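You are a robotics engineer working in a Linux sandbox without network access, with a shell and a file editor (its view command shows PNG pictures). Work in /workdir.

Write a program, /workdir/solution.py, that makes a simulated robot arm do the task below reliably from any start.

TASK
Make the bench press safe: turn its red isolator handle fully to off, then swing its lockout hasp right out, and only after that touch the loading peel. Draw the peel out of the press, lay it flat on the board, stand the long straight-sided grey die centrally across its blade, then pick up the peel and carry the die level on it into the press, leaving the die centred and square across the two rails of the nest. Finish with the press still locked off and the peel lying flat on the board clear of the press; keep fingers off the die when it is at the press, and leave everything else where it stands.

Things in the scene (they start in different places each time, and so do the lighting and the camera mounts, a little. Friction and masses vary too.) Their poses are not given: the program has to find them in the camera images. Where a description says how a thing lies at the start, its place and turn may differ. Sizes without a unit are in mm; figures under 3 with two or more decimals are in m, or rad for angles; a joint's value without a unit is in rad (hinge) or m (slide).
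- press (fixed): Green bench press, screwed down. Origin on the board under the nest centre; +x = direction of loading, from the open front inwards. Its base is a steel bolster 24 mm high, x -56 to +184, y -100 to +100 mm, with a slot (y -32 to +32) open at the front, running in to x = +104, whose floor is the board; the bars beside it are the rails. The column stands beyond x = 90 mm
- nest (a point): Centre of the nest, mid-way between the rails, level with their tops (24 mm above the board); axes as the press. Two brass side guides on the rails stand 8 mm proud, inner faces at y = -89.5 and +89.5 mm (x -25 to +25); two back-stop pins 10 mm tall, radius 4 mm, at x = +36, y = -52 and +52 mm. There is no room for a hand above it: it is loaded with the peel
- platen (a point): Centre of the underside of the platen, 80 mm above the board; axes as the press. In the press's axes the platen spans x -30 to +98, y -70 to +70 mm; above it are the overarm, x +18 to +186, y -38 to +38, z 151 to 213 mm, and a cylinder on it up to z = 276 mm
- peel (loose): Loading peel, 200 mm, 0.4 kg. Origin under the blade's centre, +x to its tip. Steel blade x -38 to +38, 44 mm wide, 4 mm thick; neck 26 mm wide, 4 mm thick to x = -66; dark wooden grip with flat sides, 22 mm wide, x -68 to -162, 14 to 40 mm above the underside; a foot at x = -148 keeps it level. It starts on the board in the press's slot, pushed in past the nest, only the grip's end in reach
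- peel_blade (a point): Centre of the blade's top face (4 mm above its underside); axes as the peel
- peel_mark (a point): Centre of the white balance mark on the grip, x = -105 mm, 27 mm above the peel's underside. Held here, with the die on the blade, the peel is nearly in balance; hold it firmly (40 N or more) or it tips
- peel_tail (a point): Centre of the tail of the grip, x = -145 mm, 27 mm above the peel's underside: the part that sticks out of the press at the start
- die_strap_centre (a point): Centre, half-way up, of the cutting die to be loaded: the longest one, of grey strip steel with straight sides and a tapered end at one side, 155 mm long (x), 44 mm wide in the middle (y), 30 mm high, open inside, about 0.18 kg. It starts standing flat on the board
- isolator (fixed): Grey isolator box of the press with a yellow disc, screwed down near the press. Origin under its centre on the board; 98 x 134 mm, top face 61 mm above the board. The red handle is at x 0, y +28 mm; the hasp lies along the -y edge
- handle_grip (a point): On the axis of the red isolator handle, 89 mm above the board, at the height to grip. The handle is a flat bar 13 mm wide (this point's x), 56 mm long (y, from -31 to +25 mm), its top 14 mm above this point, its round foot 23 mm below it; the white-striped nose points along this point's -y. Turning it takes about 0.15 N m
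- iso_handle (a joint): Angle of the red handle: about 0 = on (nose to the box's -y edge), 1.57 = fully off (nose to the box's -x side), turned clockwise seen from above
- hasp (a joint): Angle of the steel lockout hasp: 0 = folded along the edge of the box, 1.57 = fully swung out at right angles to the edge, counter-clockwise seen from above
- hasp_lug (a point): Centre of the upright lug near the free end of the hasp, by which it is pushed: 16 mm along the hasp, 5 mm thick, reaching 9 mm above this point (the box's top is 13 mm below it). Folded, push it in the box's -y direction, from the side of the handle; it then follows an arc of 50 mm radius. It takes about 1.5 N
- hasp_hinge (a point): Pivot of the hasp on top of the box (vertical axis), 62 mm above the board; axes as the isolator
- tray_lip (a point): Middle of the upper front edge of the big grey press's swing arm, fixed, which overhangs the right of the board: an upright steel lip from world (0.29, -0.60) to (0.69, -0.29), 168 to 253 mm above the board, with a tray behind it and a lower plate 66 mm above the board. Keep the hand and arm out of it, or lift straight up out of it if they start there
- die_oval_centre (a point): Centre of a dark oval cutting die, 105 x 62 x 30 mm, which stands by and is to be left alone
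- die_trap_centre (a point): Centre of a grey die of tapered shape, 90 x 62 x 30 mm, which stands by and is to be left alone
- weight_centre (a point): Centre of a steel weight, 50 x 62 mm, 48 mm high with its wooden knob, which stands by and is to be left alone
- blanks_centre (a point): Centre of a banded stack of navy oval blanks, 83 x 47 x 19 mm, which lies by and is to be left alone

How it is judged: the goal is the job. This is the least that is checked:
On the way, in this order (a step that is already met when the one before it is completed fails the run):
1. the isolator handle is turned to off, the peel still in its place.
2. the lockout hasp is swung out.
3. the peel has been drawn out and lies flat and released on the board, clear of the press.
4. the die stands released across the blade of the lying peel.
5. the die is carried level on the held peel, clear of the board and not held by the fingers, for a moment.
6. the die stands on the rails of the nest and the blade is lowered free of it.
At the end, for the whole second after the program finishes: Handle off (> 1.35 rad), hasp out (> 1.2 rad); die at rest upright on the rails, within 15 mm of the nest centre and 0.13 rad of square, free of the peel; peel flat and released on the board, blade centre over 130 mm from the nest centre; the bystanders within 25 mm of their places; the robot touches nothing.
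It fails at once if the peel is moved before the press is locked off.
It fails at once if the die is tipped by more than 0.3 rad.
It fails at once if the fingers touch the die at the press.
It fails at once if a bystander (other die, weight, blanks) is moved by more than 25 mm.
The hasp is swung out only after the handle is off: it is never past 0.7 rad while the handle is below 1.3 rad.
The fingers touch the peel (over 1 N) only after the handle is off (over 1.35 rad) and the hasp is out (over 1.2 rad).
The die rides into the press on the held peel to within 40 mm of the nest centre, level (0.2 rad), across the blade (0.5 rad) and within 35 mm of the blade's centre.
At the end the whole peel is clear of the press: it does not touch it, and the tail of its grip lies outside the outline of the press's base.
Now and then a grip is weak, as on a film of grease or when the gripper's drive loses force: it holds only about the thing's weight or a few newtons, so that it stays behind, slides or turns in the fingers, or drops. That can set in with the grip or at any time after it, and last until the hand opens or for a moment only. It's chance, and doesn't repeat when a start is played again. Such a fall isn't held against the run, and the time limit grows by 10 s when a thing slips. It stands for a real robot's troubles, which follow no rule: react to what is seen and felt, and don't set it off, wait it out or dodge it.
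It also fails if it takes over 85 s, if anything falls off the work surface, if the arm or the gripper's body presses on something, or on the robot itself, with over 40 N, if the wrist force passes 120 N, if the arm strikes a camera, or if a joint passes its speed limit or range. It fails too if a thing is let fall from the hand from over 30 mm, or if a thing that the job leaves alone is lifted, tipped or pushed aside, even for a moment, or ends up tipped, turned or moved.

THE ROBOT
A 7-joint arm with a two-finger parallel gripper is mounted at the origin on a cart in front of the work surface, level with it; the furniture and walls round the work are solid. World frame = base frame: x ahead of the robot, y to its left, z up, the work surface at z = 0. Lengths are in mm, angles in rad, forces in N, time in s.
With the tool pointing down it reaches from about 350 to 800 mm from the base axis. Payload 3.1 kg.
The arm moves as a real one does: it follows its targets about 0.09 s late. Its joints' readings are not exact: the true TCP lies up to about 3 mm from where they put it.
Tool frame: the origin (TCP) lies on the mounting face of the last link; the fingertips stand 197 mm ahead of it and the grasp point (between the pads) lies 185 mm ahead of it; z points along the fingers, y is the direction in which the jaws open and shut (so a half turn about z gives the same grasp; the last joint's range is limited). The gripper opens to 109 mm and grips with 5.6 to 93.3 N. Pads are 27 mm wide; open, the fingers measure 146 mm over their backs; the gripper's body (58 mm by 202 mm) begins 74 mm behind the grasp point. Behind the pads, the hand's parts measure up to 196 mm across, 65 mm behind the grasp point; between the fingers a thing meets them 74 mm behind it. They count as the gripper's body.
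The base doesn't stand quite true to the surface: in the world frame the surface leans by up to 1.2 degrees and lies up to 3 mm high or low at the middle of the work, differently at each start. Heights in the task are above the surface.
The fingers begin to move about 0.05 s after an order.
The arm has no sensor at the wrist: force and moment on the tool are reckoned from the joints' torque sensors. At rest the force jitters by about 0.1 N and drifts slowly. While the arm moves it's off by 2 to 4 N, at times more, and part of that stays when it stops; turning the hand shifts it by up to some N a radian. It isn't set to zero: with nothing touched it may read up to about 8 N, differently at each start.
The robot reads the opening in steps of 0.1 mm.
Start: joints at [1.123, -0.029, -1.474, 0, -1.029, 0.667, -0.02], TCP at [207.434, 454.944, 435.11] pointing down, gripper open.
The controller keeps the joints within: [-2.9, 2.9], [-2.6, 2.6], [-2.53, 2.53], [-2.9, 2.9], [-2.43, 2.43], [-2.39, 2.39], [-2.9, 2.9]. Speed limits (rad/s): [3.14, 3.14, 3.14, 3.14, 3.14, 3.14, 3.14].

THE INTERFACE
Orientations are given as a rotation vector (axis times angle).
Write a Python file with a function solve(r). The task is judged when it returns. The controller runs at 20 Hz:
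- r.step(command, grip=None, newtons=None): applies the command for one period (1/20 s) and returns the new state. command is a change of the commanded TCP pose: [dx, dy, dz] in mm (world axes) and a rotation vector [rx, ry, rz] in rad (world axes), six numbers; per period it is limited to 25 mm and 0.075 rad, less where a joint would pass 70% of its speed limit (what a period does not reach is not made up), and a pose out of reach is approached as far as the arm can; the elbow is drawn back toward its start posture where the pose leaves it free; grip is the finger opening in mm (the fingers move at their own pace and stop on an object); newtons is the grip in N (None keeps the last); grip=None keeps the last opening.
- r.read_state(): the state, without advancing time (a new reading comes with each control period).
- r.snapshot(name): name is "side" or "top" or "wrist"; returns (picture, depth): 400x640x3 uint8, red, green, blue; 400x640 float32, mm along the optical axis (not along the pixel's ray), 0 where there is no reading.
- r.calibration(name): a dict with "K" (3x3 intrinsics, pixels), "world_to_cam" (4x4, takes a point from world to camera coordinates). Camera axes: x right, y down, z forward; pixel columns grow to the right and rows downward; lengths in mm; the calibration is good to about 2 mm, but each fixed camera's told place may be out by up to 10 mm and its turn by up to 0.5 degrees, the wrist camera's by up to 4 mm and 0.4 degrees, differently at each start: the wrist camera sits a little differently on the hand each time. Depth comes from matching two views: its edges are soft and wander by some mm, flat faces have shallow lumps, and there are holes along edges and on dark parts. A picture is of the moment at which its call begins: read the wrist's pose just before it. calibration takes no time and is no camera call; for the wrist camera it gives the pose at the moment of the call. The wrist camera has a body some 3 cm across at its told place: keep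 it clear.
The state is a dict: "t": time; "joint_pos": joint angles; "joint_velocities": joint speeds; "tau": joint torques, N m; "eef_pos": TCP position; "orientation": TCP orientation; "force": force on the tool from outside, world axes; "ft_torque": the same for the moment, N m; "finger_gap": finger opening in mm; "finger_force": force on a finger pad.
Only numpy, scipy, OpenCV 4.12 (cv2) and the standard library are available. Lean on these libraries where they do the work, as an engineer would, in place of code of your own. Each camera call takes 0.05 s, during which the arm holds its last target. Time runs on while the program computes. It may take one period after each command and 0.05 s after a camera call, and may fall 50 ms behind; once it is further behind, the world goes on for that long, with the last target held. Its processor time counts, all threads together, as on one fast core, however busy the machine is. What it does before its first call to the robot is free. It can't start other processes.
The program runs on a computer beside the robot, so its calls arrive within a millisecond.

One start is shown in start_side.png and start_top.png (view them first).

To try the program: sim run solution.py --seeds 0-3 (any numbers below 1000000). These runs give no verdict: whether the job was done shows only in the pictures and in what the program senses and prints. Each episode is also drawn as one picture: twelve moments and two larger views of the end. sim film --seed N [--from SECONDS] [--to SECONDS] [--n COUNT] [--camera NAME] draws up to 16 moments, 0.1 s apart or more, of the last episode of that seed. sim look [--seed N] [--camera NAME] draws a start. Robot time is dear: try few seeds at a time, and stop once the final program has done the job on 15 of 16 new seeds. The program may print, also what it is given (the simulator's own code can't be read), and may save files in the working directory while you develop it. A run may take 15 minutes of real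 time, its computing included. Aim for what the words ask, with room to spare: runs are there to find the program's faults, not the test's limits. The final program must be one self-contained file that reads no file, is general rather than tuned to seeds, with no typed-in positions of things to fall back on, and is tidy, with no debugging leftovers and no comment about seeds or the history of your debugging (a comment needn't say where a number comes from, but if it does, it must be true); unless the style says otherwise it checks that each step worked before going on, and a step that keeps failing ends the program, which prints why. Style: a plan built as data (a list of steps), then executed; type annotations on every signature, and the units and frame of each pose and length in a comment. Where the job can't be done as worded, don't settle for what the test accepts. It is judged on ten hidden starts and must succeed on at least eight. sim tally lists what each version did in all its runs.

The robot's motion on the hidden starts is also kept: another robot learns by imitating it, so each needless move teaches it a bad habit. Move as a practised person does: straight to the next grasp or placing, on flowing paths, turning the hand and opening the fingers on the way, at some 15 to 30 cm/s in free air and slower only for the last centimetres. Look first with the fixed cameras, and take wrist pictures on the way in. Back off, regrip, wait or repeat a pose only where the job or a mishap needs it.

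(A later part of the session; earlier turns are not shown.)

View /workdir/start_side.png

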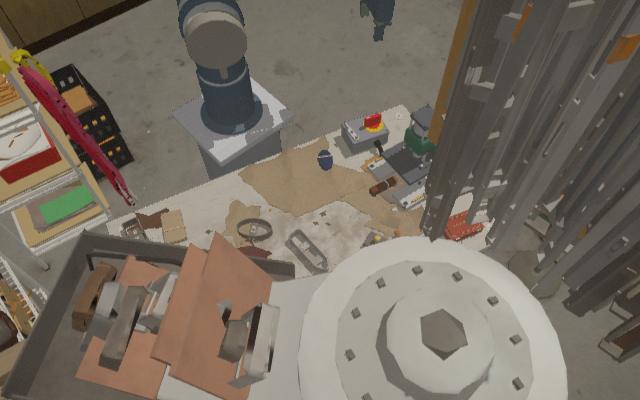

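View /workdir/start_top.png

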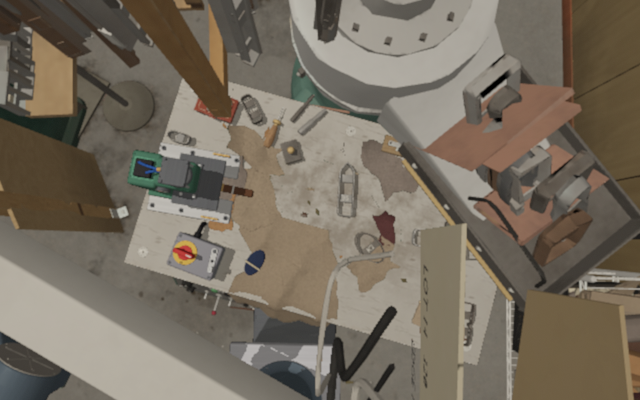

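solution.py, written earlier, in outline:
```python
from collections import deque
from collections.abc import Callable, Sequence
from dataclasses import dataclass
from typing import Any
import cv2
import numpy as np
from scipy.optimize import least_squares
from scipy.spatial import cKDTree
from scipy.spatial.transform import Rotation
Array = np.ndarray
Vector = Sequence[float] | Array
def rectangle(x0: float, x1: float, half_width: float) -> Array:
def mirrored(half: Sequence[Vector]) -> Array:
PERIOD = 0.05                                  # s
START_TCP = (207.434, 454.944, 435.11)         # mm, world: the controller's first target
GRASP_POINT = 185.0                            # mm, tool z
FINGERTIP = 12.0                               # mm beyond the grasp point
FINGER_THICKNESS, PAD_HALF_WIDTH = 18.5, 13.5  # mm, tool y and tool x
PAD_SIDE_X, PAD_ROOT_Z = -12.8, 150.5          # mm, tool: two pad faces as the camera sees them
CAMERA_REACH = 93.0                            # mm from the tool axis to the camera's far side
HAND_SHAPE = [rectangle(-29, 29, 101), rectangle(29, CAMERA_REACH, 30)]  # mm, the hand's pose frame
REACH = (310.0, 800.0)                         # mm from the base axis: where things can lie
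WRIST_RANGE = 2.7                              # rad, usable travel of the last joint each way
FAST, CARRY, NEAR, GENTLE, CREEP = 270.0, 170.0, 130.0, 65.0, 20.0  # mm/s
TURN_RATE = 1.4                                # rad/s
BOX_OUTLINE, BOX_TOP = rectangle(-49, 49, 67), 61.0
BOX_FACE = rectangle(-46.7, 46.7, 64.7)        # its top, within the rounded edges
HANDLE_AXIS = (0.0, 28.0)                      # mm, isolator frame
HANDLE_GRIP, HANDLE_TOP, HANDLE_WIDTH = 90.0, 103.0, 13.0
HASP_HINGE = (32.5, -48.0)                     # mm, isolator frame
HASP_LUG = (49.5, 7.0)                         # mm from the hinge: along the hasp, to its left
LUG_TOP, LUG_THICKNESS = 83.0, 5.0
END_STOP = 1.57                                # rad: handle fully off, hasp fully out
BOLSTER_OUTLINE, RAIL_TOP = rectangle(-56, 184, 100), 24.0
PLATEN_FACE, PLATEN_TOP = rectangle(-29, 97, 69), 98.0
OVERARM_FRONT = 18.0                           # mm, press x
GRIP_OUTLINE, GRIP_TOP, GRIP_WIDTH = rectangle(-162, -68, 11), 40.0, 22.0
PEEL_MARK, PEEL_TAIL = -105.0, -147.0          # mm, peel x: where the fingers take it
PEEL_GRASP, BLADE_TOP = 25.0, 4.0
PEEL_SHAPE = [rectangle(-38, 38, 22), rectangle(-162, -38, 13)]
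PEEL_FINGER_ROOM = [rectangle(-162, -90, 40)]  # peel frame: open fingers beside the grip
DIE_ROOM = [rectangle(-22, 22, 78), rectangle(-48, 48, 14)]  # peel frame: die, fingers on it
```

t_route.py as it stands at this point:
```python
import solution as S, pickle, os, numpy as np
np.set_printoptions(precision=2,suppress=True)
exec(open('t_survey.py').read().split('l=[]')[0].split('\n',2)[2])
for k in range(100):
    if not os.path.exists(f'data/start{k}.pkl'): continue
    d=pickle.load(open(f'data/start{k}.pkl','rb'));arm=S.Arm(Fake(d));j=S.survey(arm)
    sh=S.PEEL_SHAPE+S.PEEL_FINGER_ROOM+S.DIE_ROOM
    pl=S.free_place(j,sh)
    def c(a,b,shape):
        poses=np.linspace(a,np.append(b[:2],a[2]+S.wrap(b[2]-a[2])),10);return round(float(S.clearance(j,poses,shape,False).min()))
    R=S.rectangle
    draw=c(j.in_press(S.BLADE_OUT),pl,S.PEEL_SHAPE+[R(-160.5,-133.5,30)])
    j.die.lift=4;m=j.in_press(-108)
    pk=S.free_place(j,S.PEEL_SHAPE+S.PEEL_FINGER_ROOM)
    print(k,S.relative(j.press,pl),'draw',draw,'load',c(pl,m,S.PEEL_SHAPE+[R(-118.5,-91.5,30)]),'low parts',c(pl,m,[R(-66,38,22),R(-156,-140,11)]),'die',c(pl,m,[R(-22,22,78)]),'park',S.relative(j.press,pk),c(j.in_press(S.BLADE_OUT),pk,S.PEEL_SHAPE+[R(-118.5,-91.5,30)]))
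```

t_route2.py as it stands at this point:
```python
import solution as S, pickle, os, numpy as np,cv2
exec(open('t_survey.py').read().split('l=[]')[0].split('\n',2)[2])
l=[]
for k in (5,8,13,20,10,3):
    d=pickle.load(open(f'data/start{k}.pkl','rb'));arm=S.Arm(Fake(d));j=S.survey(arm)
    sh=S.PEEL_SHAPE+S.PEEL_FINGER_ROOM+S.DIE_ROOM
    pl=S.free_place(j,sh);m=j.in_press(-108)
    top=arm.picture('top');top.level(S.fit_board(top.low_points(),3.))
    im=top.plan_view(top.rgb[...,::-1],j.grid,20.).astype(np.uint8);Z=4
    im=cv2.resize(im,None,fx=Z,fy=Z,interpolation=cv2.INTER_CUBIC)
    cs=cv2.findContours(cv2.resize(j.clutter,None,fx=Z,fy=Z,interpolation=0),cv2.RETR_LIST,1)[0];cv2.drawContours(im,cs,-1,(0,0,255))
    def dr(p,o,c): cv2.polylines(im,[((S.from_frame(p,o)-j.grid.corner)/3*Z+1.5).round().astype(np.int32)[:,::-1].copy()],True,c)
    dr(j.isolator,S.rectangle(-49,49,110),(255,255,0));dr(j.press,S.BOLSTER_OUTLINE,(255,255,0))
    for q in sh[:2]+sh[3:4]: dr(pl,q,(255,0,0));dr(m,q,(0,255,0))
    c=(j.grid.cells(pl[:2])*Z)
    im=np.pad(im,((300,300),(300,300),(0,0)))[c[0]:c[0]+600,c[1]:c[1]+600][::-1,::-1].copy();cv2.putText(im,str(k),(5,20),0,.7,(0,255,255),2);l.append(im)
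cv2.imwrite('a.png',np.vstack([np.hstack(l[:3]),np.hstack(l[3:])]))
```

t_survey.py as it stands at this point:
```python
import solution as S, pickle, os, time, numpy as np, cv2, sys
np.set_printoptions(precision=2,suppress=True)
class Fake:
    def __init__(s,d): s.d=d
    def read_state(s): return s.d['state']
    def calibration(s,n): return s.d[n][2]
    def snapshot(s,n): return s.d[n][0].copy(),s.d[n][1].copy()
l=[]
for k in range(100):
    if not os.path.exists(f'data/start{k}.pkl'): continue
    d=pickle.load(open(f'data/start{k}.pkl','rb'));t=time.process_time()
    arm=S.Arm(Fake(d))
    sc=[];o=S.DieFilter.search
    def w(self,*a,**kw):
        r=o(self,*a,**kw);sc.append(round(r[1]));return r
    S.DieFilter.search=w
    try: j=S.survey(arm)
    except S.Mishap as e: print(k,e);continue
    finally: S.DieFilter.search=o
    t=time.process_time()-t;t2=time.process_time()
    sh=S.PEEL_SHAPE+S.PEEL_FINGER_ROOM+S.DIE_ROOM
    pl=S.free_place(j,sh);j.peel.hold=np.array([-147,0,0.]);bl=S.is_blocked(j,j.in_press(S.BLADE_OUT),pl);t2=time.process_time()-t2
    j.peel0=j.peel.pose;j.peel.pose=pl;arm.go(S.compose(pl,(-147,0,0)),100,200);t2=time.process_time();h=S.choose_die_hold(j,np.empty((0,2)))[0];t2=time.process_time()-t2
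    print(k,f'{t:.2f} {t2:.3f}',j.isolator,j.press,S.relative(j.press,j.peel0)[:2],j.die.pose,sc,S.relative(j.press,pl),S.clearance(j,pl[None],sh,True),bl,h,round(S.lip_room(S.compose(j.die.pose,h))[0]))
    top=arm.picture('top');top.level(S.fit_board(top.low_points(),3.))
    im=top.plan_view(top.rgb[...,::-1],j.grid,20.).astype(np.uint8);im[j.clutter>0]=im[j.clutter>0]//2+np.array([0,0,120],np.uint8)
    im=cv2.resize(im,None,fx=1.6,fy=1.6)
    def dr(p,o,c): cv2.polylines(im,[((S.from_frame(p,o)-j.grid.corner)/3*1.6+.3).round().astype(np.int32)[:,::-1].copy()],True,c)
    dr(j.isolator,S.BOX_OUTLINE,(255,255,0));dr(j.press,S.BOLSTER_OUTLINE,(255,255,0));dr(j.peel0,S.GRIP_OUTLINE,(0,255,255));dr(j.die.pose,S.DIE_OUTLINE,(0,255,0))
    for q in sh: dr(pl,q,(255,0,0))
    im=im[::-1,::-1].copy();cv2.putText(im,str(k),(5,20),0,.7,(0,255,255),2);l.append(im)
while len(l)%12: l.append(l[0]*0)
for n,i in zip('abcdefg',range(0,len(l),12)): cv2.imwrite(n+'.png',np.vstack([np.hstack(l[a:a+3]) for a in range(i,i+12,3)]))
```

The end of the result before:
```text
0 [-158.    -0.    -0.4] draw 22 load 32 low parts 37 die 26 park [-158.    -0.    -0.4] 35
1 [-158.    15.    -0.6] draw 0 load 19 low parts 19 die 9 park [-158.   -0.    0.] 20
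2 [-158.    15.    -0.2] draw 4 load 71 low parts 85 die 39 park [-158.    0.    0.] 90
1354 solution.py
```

```bash
cd /workdir && md5sum solution.py && sim run solution.py --seeds 100-103
```

```text
d7027a6feb239f8f1b60702af60cc555  solution.py
seed 100: ran (28.77 s, 0.52 s of it while the program computed)
  peaks (forces smoothed over 0.04 s; joint_speed as a share of its limit): {'wrist_N': 13.29, 'joint_speed': 0.49}
  printed:
    Done after 27.0 s.
seed 101: ran (27.36 s, 0.26 s of it while the program computed)
  peaks (forces smoothed over 0.04 s; joint_speed as a share of its limit): {'wrist_N': 10.66, 'joint_speed': 0.51}
  printed:
    Done after 25.6 s.
seed 102: ran (27.37 s, 0.42 s of it while the program computed)
  peaks (forces smoothed over 0.04 s; joint_speed as a share of its limit): {'wrist_N': 12.45, 'joint_speed': 0.5}
  printed:
    Done after 25.6 s.
seed 103: ran (27.77 s, 0.57 s of it while the program computed)
  peaks (forces smoothed over 0.04 s; joint_speed as a share of its limit): {'wrist_N': 13.38, 'joint_speed': 0.55}
  printed:
    Done after 26.0 s.
seed 100 drawn, picture: /workdir/pics/film_49_100.png
seed 101 drawn, picture: /workdir/pics/film_49_101.png
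seed 102 drawn, picture: /workdir/pics/film_49_102.png
seed 103 drawn, picture: /workdir/pics/film_49_103.png
4 run
```

View /workdir/pics/film_49_100.png

```bash
cd /workdir && sim film --help; python3 -c "
import cv2;print(cv2.imread('pics/film_49_100.png').shape)"
```

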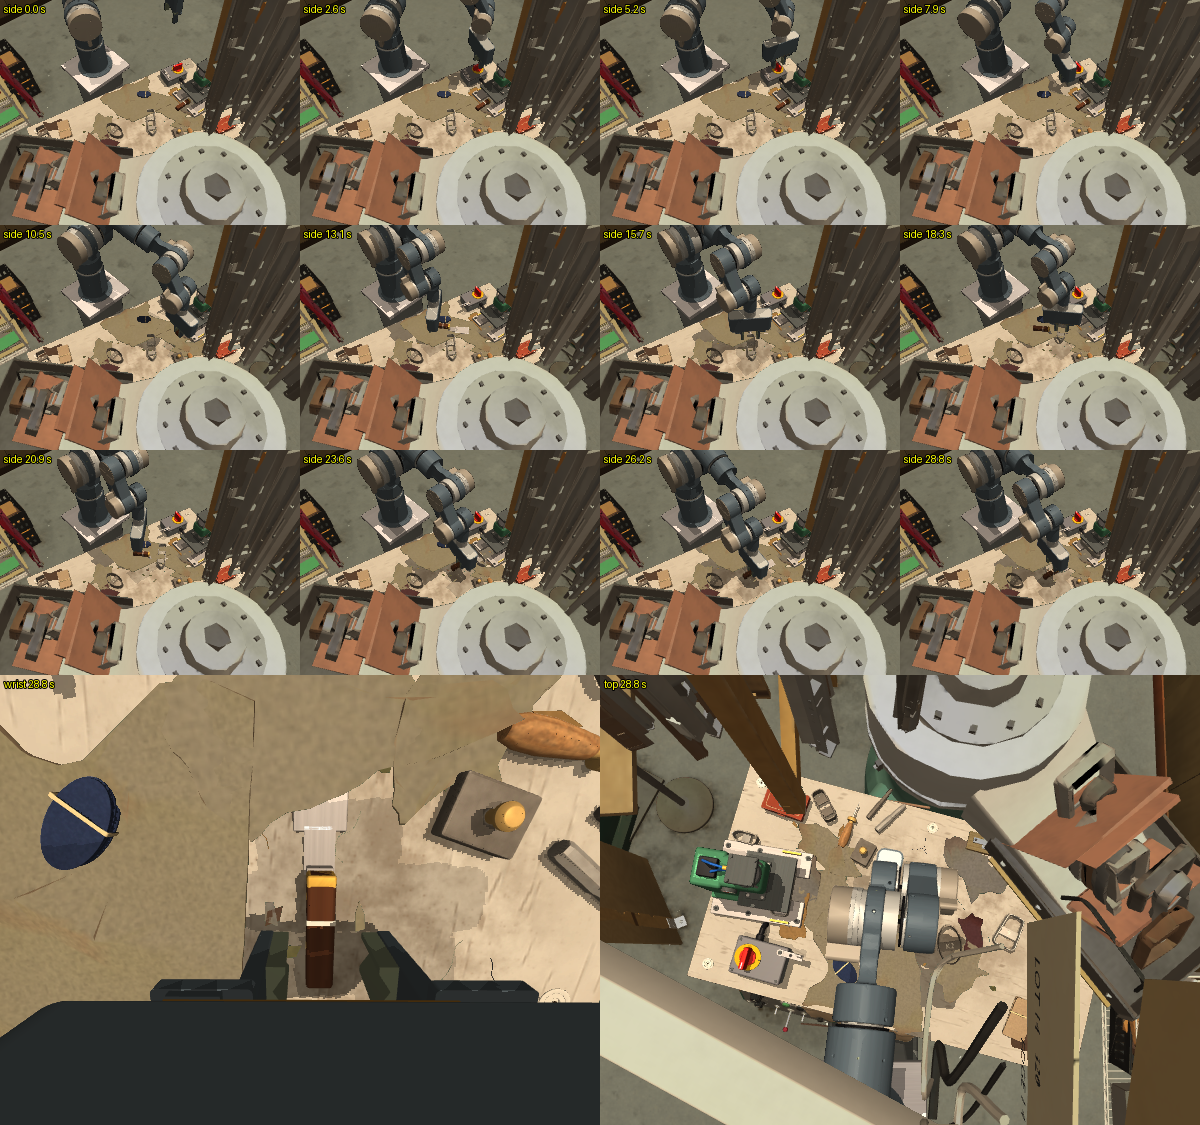

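```text
usage: sim film [-h] [--seed SEED] [--from START] [--to STOP] [--n N]
                [--camera CAMERA]

options:
  -h, --help       show this help message and exit
  --seed SEED
  --from START
  --to STOP
  --n N
  --camera CAMERA
(1125, 1200, 3)
```

```bash
cd /workdir && sim run solution.py --seeds 104-107 | grep -v drawn
```

```text
seed 104: ran (26.94 s, 0.39 s of it while the program computed)
  peaks (forces smoothed over 0.04 s; joint_speed as a share of its limit): {'wrist_N': 11.36, 'joint_speed': 0.49}
  printed:
    Done after 25.2 s.
seed 105: ran (27.68 s, 0.38 s of it while the program computed)
  peaks (forces smoothed over 0.04 s; joint_speed as a share of its limit): {'wrist_N': 11.1, 'joint_speed': 0.49}
  printed:
    Done after 25.9 s.
seed 106: ran (26.92 s, 0.37 s of it while the program computed)
  peaks (forces smoothed over 0.04 s; joint_speed as a share of its limit): {'wrist_N': 12.07, 'joint_speed': 0.49}
  printed:
    Done after 25.2 s.
seed 107: ran (28.41 s, 0.46 s of it while the program computed)
  peaks (forces smoothed over 0.04 s; joint_speed as a share of its limit): {'wrist_N': 13.17, 'joint_speed': 0.5}
  printed:
    Done after 26.7 s.
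4 run
```

```bash
cd /workdir && sim run solution.py --seeds 108-111 | grep -v drawn; for k in 100 101 102 103; do sim film --seed $k --from 22.0 --to 25.0 --n 16 --camera wrist; done
```

```text
seed 108: ran (27.48 s, 0.53 s of it while the program computed)
  peaks (forces smoothed over 0.04 s; joint_speed as a share of its limit): {'wrist_N': 12.7, 'joint_speed': 0.5}
  printed:
    Done after 25.7 s.
seed 109: ran (20.85 s, 0.35 s of it while the program computed)
  peaks (forces smoothed over 0.04 s; joint_speed as a share of its limit): {'wrist_N': 14.14, 'joint_speed': 0.5}
  printed:
    10.3 s, draw the peel out: there is no room on the board for the peel
    12.8 s, draw the peel out: there is no room on the board for the peel
    15.4 s, draw the peel out: there is no room on the board for the peel
    18.1 s, draw the peel out: there is no room on the board for the peel
    Stopped: could not draw the peel out: there is no room on the board for the peel
seed 110: ran (27.73 s, 0.28 s of it while the program computed)
  peaks (forces smoothed over 0.04 s; joint_speed as a share of its limit): {'wrist_N': 12.69, 'joint_speed': 0.49}
  printed:
    Done after 26.0 s.
seed 111: ran (28.44 s, 0.59 s of it while the program computed)
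  peaks (forces smoothed over 0.04 s; joint_speed as a share of its limit): {'wrist_N': 13.09, 'joint_speed': 0.49}
  printed:
    Done after 26.7 s.
4 run
picture: /workdir/pics/part_2_100.png
picture: /workdir/pics/part_3_101.png
picture: /workdir/pics/part_4_102.png
picture: /workdir/pics/part_5_103.png
```

View /workdir/pics/part_3_101.png

```bash
cd /workdir && cat cap.py; ls pics | grep _109; sim look --seed 109 --camera top
```

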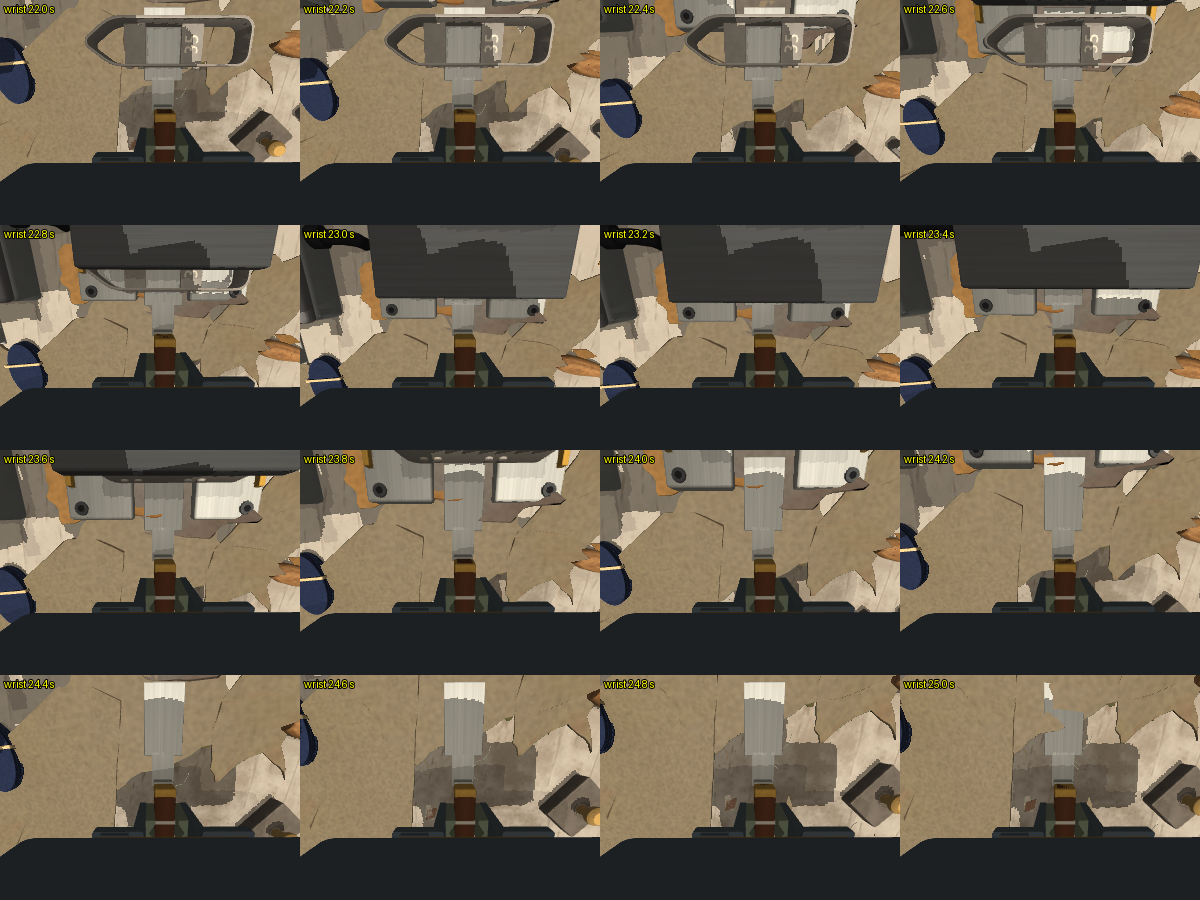

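```text
import numpy as np, pickle, time, os
def solve(r):
    d={}
    d['state']=r.read_state()
    for n in ('top','side','wrist','top2'):
        m=n.rstrip('2');c=r.calibration(m); p,z=r.snapshot(m)
        d[n]=(p,z,c)
    k='%.2f'%-d['top'][2]['world_to_cam'][0,3]
    print('key',k)
    pickle.dump(d,open(f'data/k{k}.pkl','wb'))
film_57_109.png
picture: /workdir/pics/look_1.png
```

View /workdir/pics/look_1.png

```bash
cd /workdir && cat > cap.sh <<'E'
#!/bin/bash
sim run cap.py --seeds $1 > cap.log 2>&1
python3 - <<'P'
import re,os
for s,k in re.findall(r'seed (\d+): .*?key (\S+)',open('cap.log').read(),re.S):
    if os.path.exists(f'data/k{k}.pkl'): os.rename(f'data/k{k}.pkl',f'data/start{s}.pkl')
P
E
chmod +x cap.sh; ./cap.sh 109; ls data | grep 109; sed -i 's/for k in range(100):/for k in range(1000):/' t_survey.py t_route.py; sed -i 's/for k in (5,8,13,20,10,3):/import sys\nfor k in map(int,sys.argv[1:]):/; s/pl=S.free_place(j,sh);m=/S.require=lambda *a:0;pl=S.free_place(j,sh);print(k,S.relative(j.press,pl),S.clearance(j,pl[None],sh,True));m=/; s/^cv2.imwrite.*/l+=[l[0]*0]*(-len(l)%3);cv2.imwrite("a.png",np.vstack([np.hstack(l[i:i+3]) for i in range(0,len(l),3)]))/; s/dr(j.press,S.BOLSTER_OUTLINE,(255,255,0))/&;dr(j.die.pose,S.DIE_OUTLINE,(255,0,255))/' t_route2.py; python3 t_route2.py 109
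```

View /workdir/a.png

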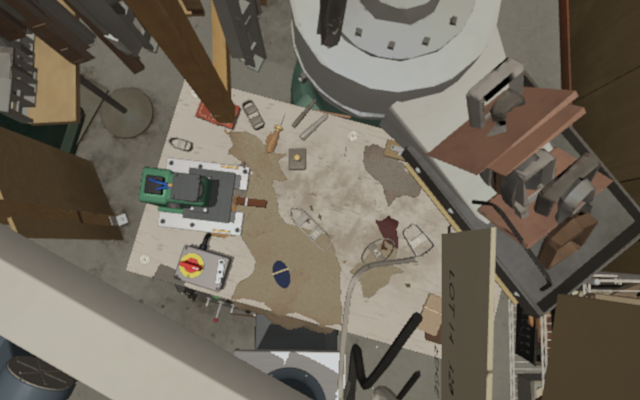

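```text
start109.pkl
109 [-158.   -15.     0.2] [6.]
```

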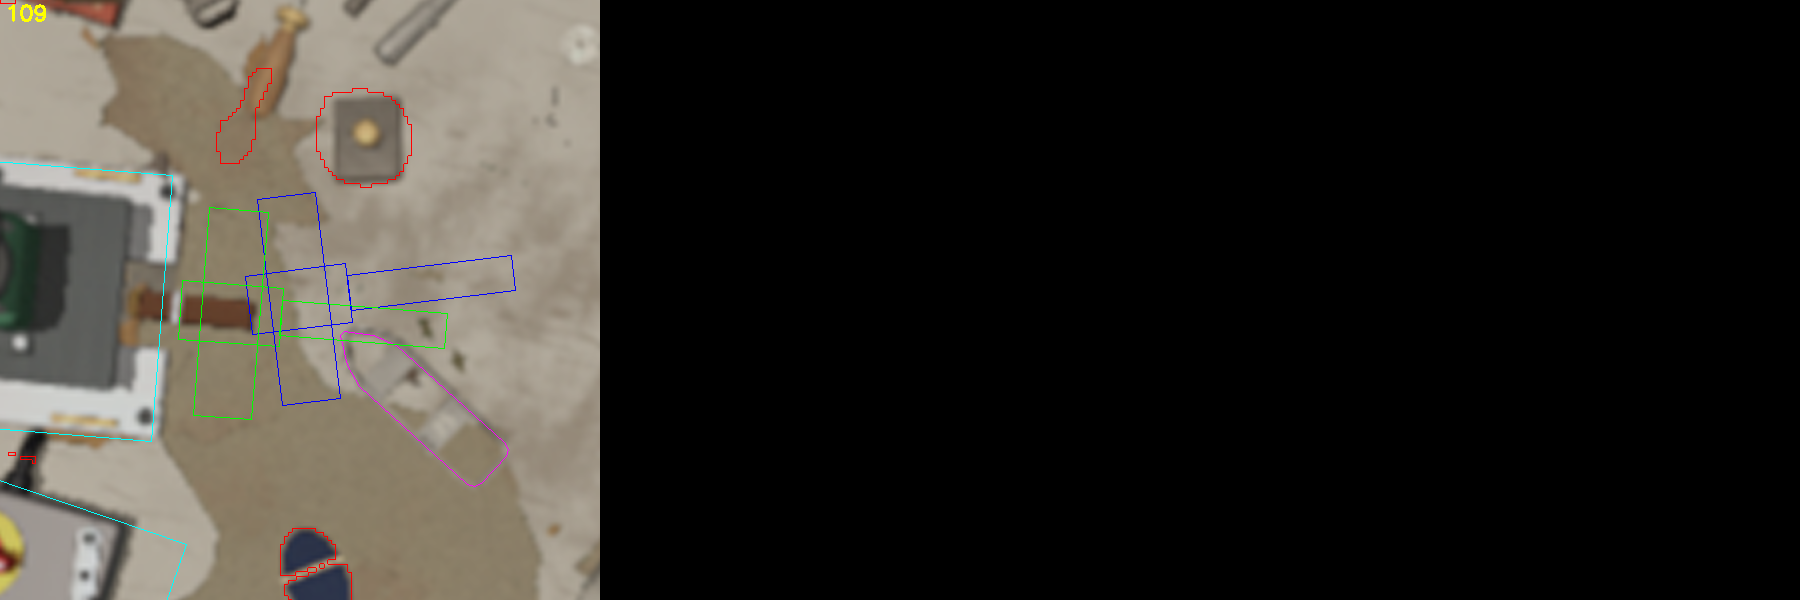

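```bash
cd /workdir && time ./cap.sh 200-247; ls data | grep -c start; cat > t_dist.py <<'E'
import solution as S, pickle, os, numpy as np,cv2,glob,re
np.set_printoptions(precision=2,suppress=True)
exec(open('t_survey.py').read().split('l=[]')[0].split('\n',2)[2])
im=np.full((900,1100,3),255,np.uint8);J={}
def dr(p,o,c): cv2.polylines(im,[((S.from_frame(p,o)*(-1.4,-1.4))+(150,450)).round().astype(np.int32)],True,c)
sd=S.spot_dies;last={}
def f(*a):
    v=sd(*a);last.clear();last.update(v);return v
S.spot_dies=f
for k in sorted(int(re.findall(r'\d+',p)[0]) for p in glob.glob('data/start*.pkl')):
    d=pickle.load(open(f'data/start{k}.pkl','rb'));arm=S.Arm(Fake(d))
    try: j=S.survey(arm)
    except S.Mishap as e: print(k,e);continue
    s=''
    for kind,c in ((S.DIE_FILTER,(0,0,255)),(S.OVAL_FILTER,(255,0,0)),(S.TRAP_FILTER,(0,160,0))):
        if kind in last: p=S.relative(j.press,last[kind]);dr(p,kind.outline,c);s+=f' {p}'
        else: s+=' -'
    print(k,s,S.relative(j.press,j.peel.pose)[:2])
dr(np.zeros(3),S.BOLSTER_OUTLINE,(0,0,0))
for q in S.PEEL_SHAPE: dr(np.array([-68.,0,0]),q,(0,0,0))
cv2.imwrite('h.png',im)
E
python3 t_dist.py
```

View /workdir/h.png

```text
72
0  [-447.43  -34.15   -1.61] [-341.79  -46.14    1.32] [-627.53   37.92   -1.08] [47.73  0.  ]
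1  [-304.13  -52.94    1.33] [-441.31  226.39   -0.87] [-546.23  168.16   -2.96] [43.97 -0.  ]
2  [-297.51 -103.     -2.01] [-457.19   58.55    1.13] - [47.19  0.  ]
3  [-417.24   52.2     0.41] [-369.98  -32.22    0.93] [-569.75  107.56   -2.21] [34.58  0.  ]
4  [-375.4   -93.69   -1.54] [-465.7   117.81   -1.01] [-609.6    85.47   -2.69] [51.65  0.  ]
5  [-304.27  101.85    1.26] [-430.51  198.51    0.85] [-567.9   118.43   -1.67] [45.41 -0.  ]
6  [-502.11  188.48    1.19] [-396.68   21.37   -1.53] - [55.63 -0.  ]
7  [-492.8    25.84    0.92] [-355.41  -64.54   -0.23] [-647.72   75.55   -2.74] [41.8  0. ]
8  [-388.65   29.42   -1.67] [-486.87  195.8    -1.25] - [48.76  0.  ]
9  [-366.22  -37.58   -1.01] [-433.06  174.41    0.25] - [51.07 -0.  ]
10  [-376.07  110.68    1.01] [-310.42  -14.14   -0.04] - [48.54  0.  ]
11  [-420.04   52.48   -3.07] [-325.31  -67.67   -1.39] [-194.02 -153.82    2.69] [41.98  0.  ]
12  [-407.88   15.34    2.1 ] [-362.39 -124.54    0.63] - [44.81 -0.  ]
13  [-468.43  172.6     1.18] [-371.55   -9.64   -0.39] - [35.65 -0.  ]
14  [-520.52  184.22    0.65] [-414.89    9.36   -0.92] [-577.85   54.01    0.33] [48.28 -0.  ]
15  [-506.37  109.49    0.14] [-401.89  -54.75    0.03] - [45.68  0.  ]
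16  [-421.71  -29.53    2.61] [-492.04  145.14    0.72] - [45.48  0.  ]
17  [-424.16  139.47    2.02] [-347.72  -11.36    0.76] [-565.27  141.35   -1.86] [39.67 -0.  ]
18  [-418.43  -43.29    2.43] [-330.93   52.63   -1.02] - [54.82  0.  ]
20  [-385.55   58.99   -2.91] [-459.95  143.31    0.44] [-573.09  158.54   -2.91] [42.  0.]
21  [-358.47  -44.61   -2.03] [-512.87   60.4     1.32] - [52.88  0.  ]
22  [-388.06  104.64   -0.88] [-496.34  100.06   -0.77] [-593.67  143.07   -1.61] [55.52  0.  ]
23  [-560.94  193.98    1.63] [-357.08  -45.99   -0.78] - [45.82 -0.  ]
109  [-253.16   54.9    -0.65] [-452.99  108.31    0.81] [-563.56   60.44   -0.86] [39.24 -0.  ]
200  [-436.87  110.34    2.82] [-388.3   -17.57   -0.43] - [50.8  0. ]
201  [-491.71  282.13   -0.47] [-418.72   53.32    1.1 ] - [44.14  0.  ]
202  [-282.3    70.19   -1.65] [-443.4   195.12   -1.03] [-562.5   175.02   -1.65] [44.12 -0.  ]
203  [-468.11  124.96    2.64] [-364.75 -115.88   -0.4 ] - [49.5  0. ]
204  [-467.85   63.97   -2.74] [-374.92  -75.8     0.82] - [36.03 -0.  ]
205  [-350.95  143.17    2.91] [-280.19  -25.7    -0.23] - [44.77 -0.  ]
206  [-476.67  234.58   -2.08] [-329.5   -33.7     0.74] - [52.1  0. ]
207  [-411.86  195.83   -1.71] [-373.95   -6.63   -1.61] - [48.15 -0.  ]
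208  [-540.59  184.39   -3.11] [-385.7   -53.65    0.56] [-572.34   54.28   -1.22] [55.25  0.  ]
209  [-341.54   32.16   -1.41] [-485.59  115.32   -1.41] - [44.93 -0.  ]
210  [-406.15 -147.26    2.05] [-510.89   -9.42    0.06] [-178.29 -146.29   -0.47] [48.85  0.  ]
211  [-436.43  159.37    1.13] [-377.85  -22.12    0.08] [-578.78  105.84   -2.22] [46.67  0.  ]
212  [-352.47   13.82   -0.55] [-481.1    43.01   -1.28] - [49.56 -0.  ]
213  [-440.64   63.41    2.68] [-388.75  -53.78   -0.47] - [48.06  0.  ]
214  [-349.86  -55.37    1.69] [-440.67  140.91   -0.5 ] [-566.18  114.48   -1.87] [49.21 -0.  ]
215  [-429.66   62.03    1.37] [-340.24  -63.87   -1.25] - [41.83  0.  ]
216  [-392.76    8.89    0.54] [-328.06  -73.76   -0.82] - [59.84  0.  ]
217  [-377.95   56.09    2.95] [-331.79 -140.98    0.75] [-555.74   91.35   -0.92] [50.87 -0.  ]
218  [-447.79  207.19    1.48] [-376.11    1.1     1.16] - [50.28  0.  ]
219  [-295.22  -37.86    0.62] [-466.17  216.57   -1.26] [-582.45  202.33   -2.31] [49.47 -0.  ]
220  [-433.91  115.81   -1.54] [-348.98   -1.44    1.19] [-595.32   95.45   -0.91] [54.84  0.  ]
221  [-376.8     7.91   -1.48] [-471.2   152.96   -1.16] [-594.66  112.32   -1.9 ] [40.11 -0.  ]
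222  [-545.76  151.03    2.49] [-326.83  -59.82   -0.23] - [53.82 -0.  ]
223  [-331.81  -25.22    0.36] [-451.8    87.23    0.04] - [38.2  0. ]
224  [-425.8    90.32   -2.86] [-354.33  -18.57   -1.08] - [53.74  0.  ]
225  [-395.53  -28.11   -1.71] [-506.97   96.02   -1.08] - [42.55  0.  ]
226  [-363.6    65.04    1.9 ] [-462.23  240.58   -0.09] [-568.25  106.99   -1.87] [51.14 -0.  ]
227  [-478.48  234.19   -2.61] [-397.39  -40.92   -0.93] - [48.47  0.  ]
228  [-392.91   46.86   -1.31] [-313.08  126.28   -0.47] - [48.56  0.  ]
229  [-329.95   83.12    1.94] [-505.68  163.49    1.21] [-614.18   61.32   -2.14] [45.69  0.  ]
230  [-540.27  115.52   -2.89] [-374.23  -45.1     1.09] [-579.71   -8.51   -2.68] [44.22 -0.  ]
231  [-403.56  -82.74    1.4 ] [-483.12  115.39   -0.28] [-586.46   69.44   -2.79] [50.19 -0.  ]
232  [-437.77  130.99   -0.34] [-368.81  -53.07   -0.65] - [45.76 -0.  ]
233  [-448.6    45.16   -2.67] [-337.67  -14.89    0.47] - [39.7  0. ]
234  [-401.48  133.02    2.39] [-314.85  -40.42   -0.86] - [44.79  0.  ]
235  [-325.1    25.49    3.05] [-439.41   96.29    0.22] - [54.23  0.  ]
236  [-304.52   36.95   -3.02] [-440.21  169.6     0.64] [-552.15  197.71   -1.03] [48.86 -0.  ]
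237  [-365.69    3.96   -1.88] [-414.03  219.66    0.85] - [51.61  0.  ]
238  [-439.2   227.14    2.18] [-330.66  -33.21    0.5 ] - [38.55  0.  ]
239  [-528.76  160.85   -1.53] [-349.6   -63.87    0.77] - [49. -0.]
240  [-390.92  -35.09    1.56] [-446.73  112.36   -1.37] - [42.9 -0. ]
241  [-365.49   37.56    2.54] [-446.56  164.65    1.39] - [39.19  0.  ]
242  [-554.82  111.     -2.28] [-384.65  -75.08    0.03] [-170.51 -137.23   -0.5 ] [46.44 -0.  ]
243  [-441.86  190.11   -1.61] [-344.41   27.29    1.01] [-593.75  188.08   -1.09] [40.78 -0.  ]
244  [-508.3   153.7    -1.28] [-326.14   13.56    1.12] [-173.8  -119.75   -0.66] [39.78  0.  ]
245  [-434.32  102.57   -0.39] [-373.94  -49.6     0.45] - [44.29 -0.  ]
246  [-276.05    7.09    2.71] [-443.17   98.73    0.3 ] - [58.46 -0.  ]
247  [-321.44  111.29    1.43] [-487.35  166.09   -0.35] [-594.09  125.41   -0.67] [43.9 -0. ]

real	2m4.858s
user	0m0.065s
sys	0m0.016s
```

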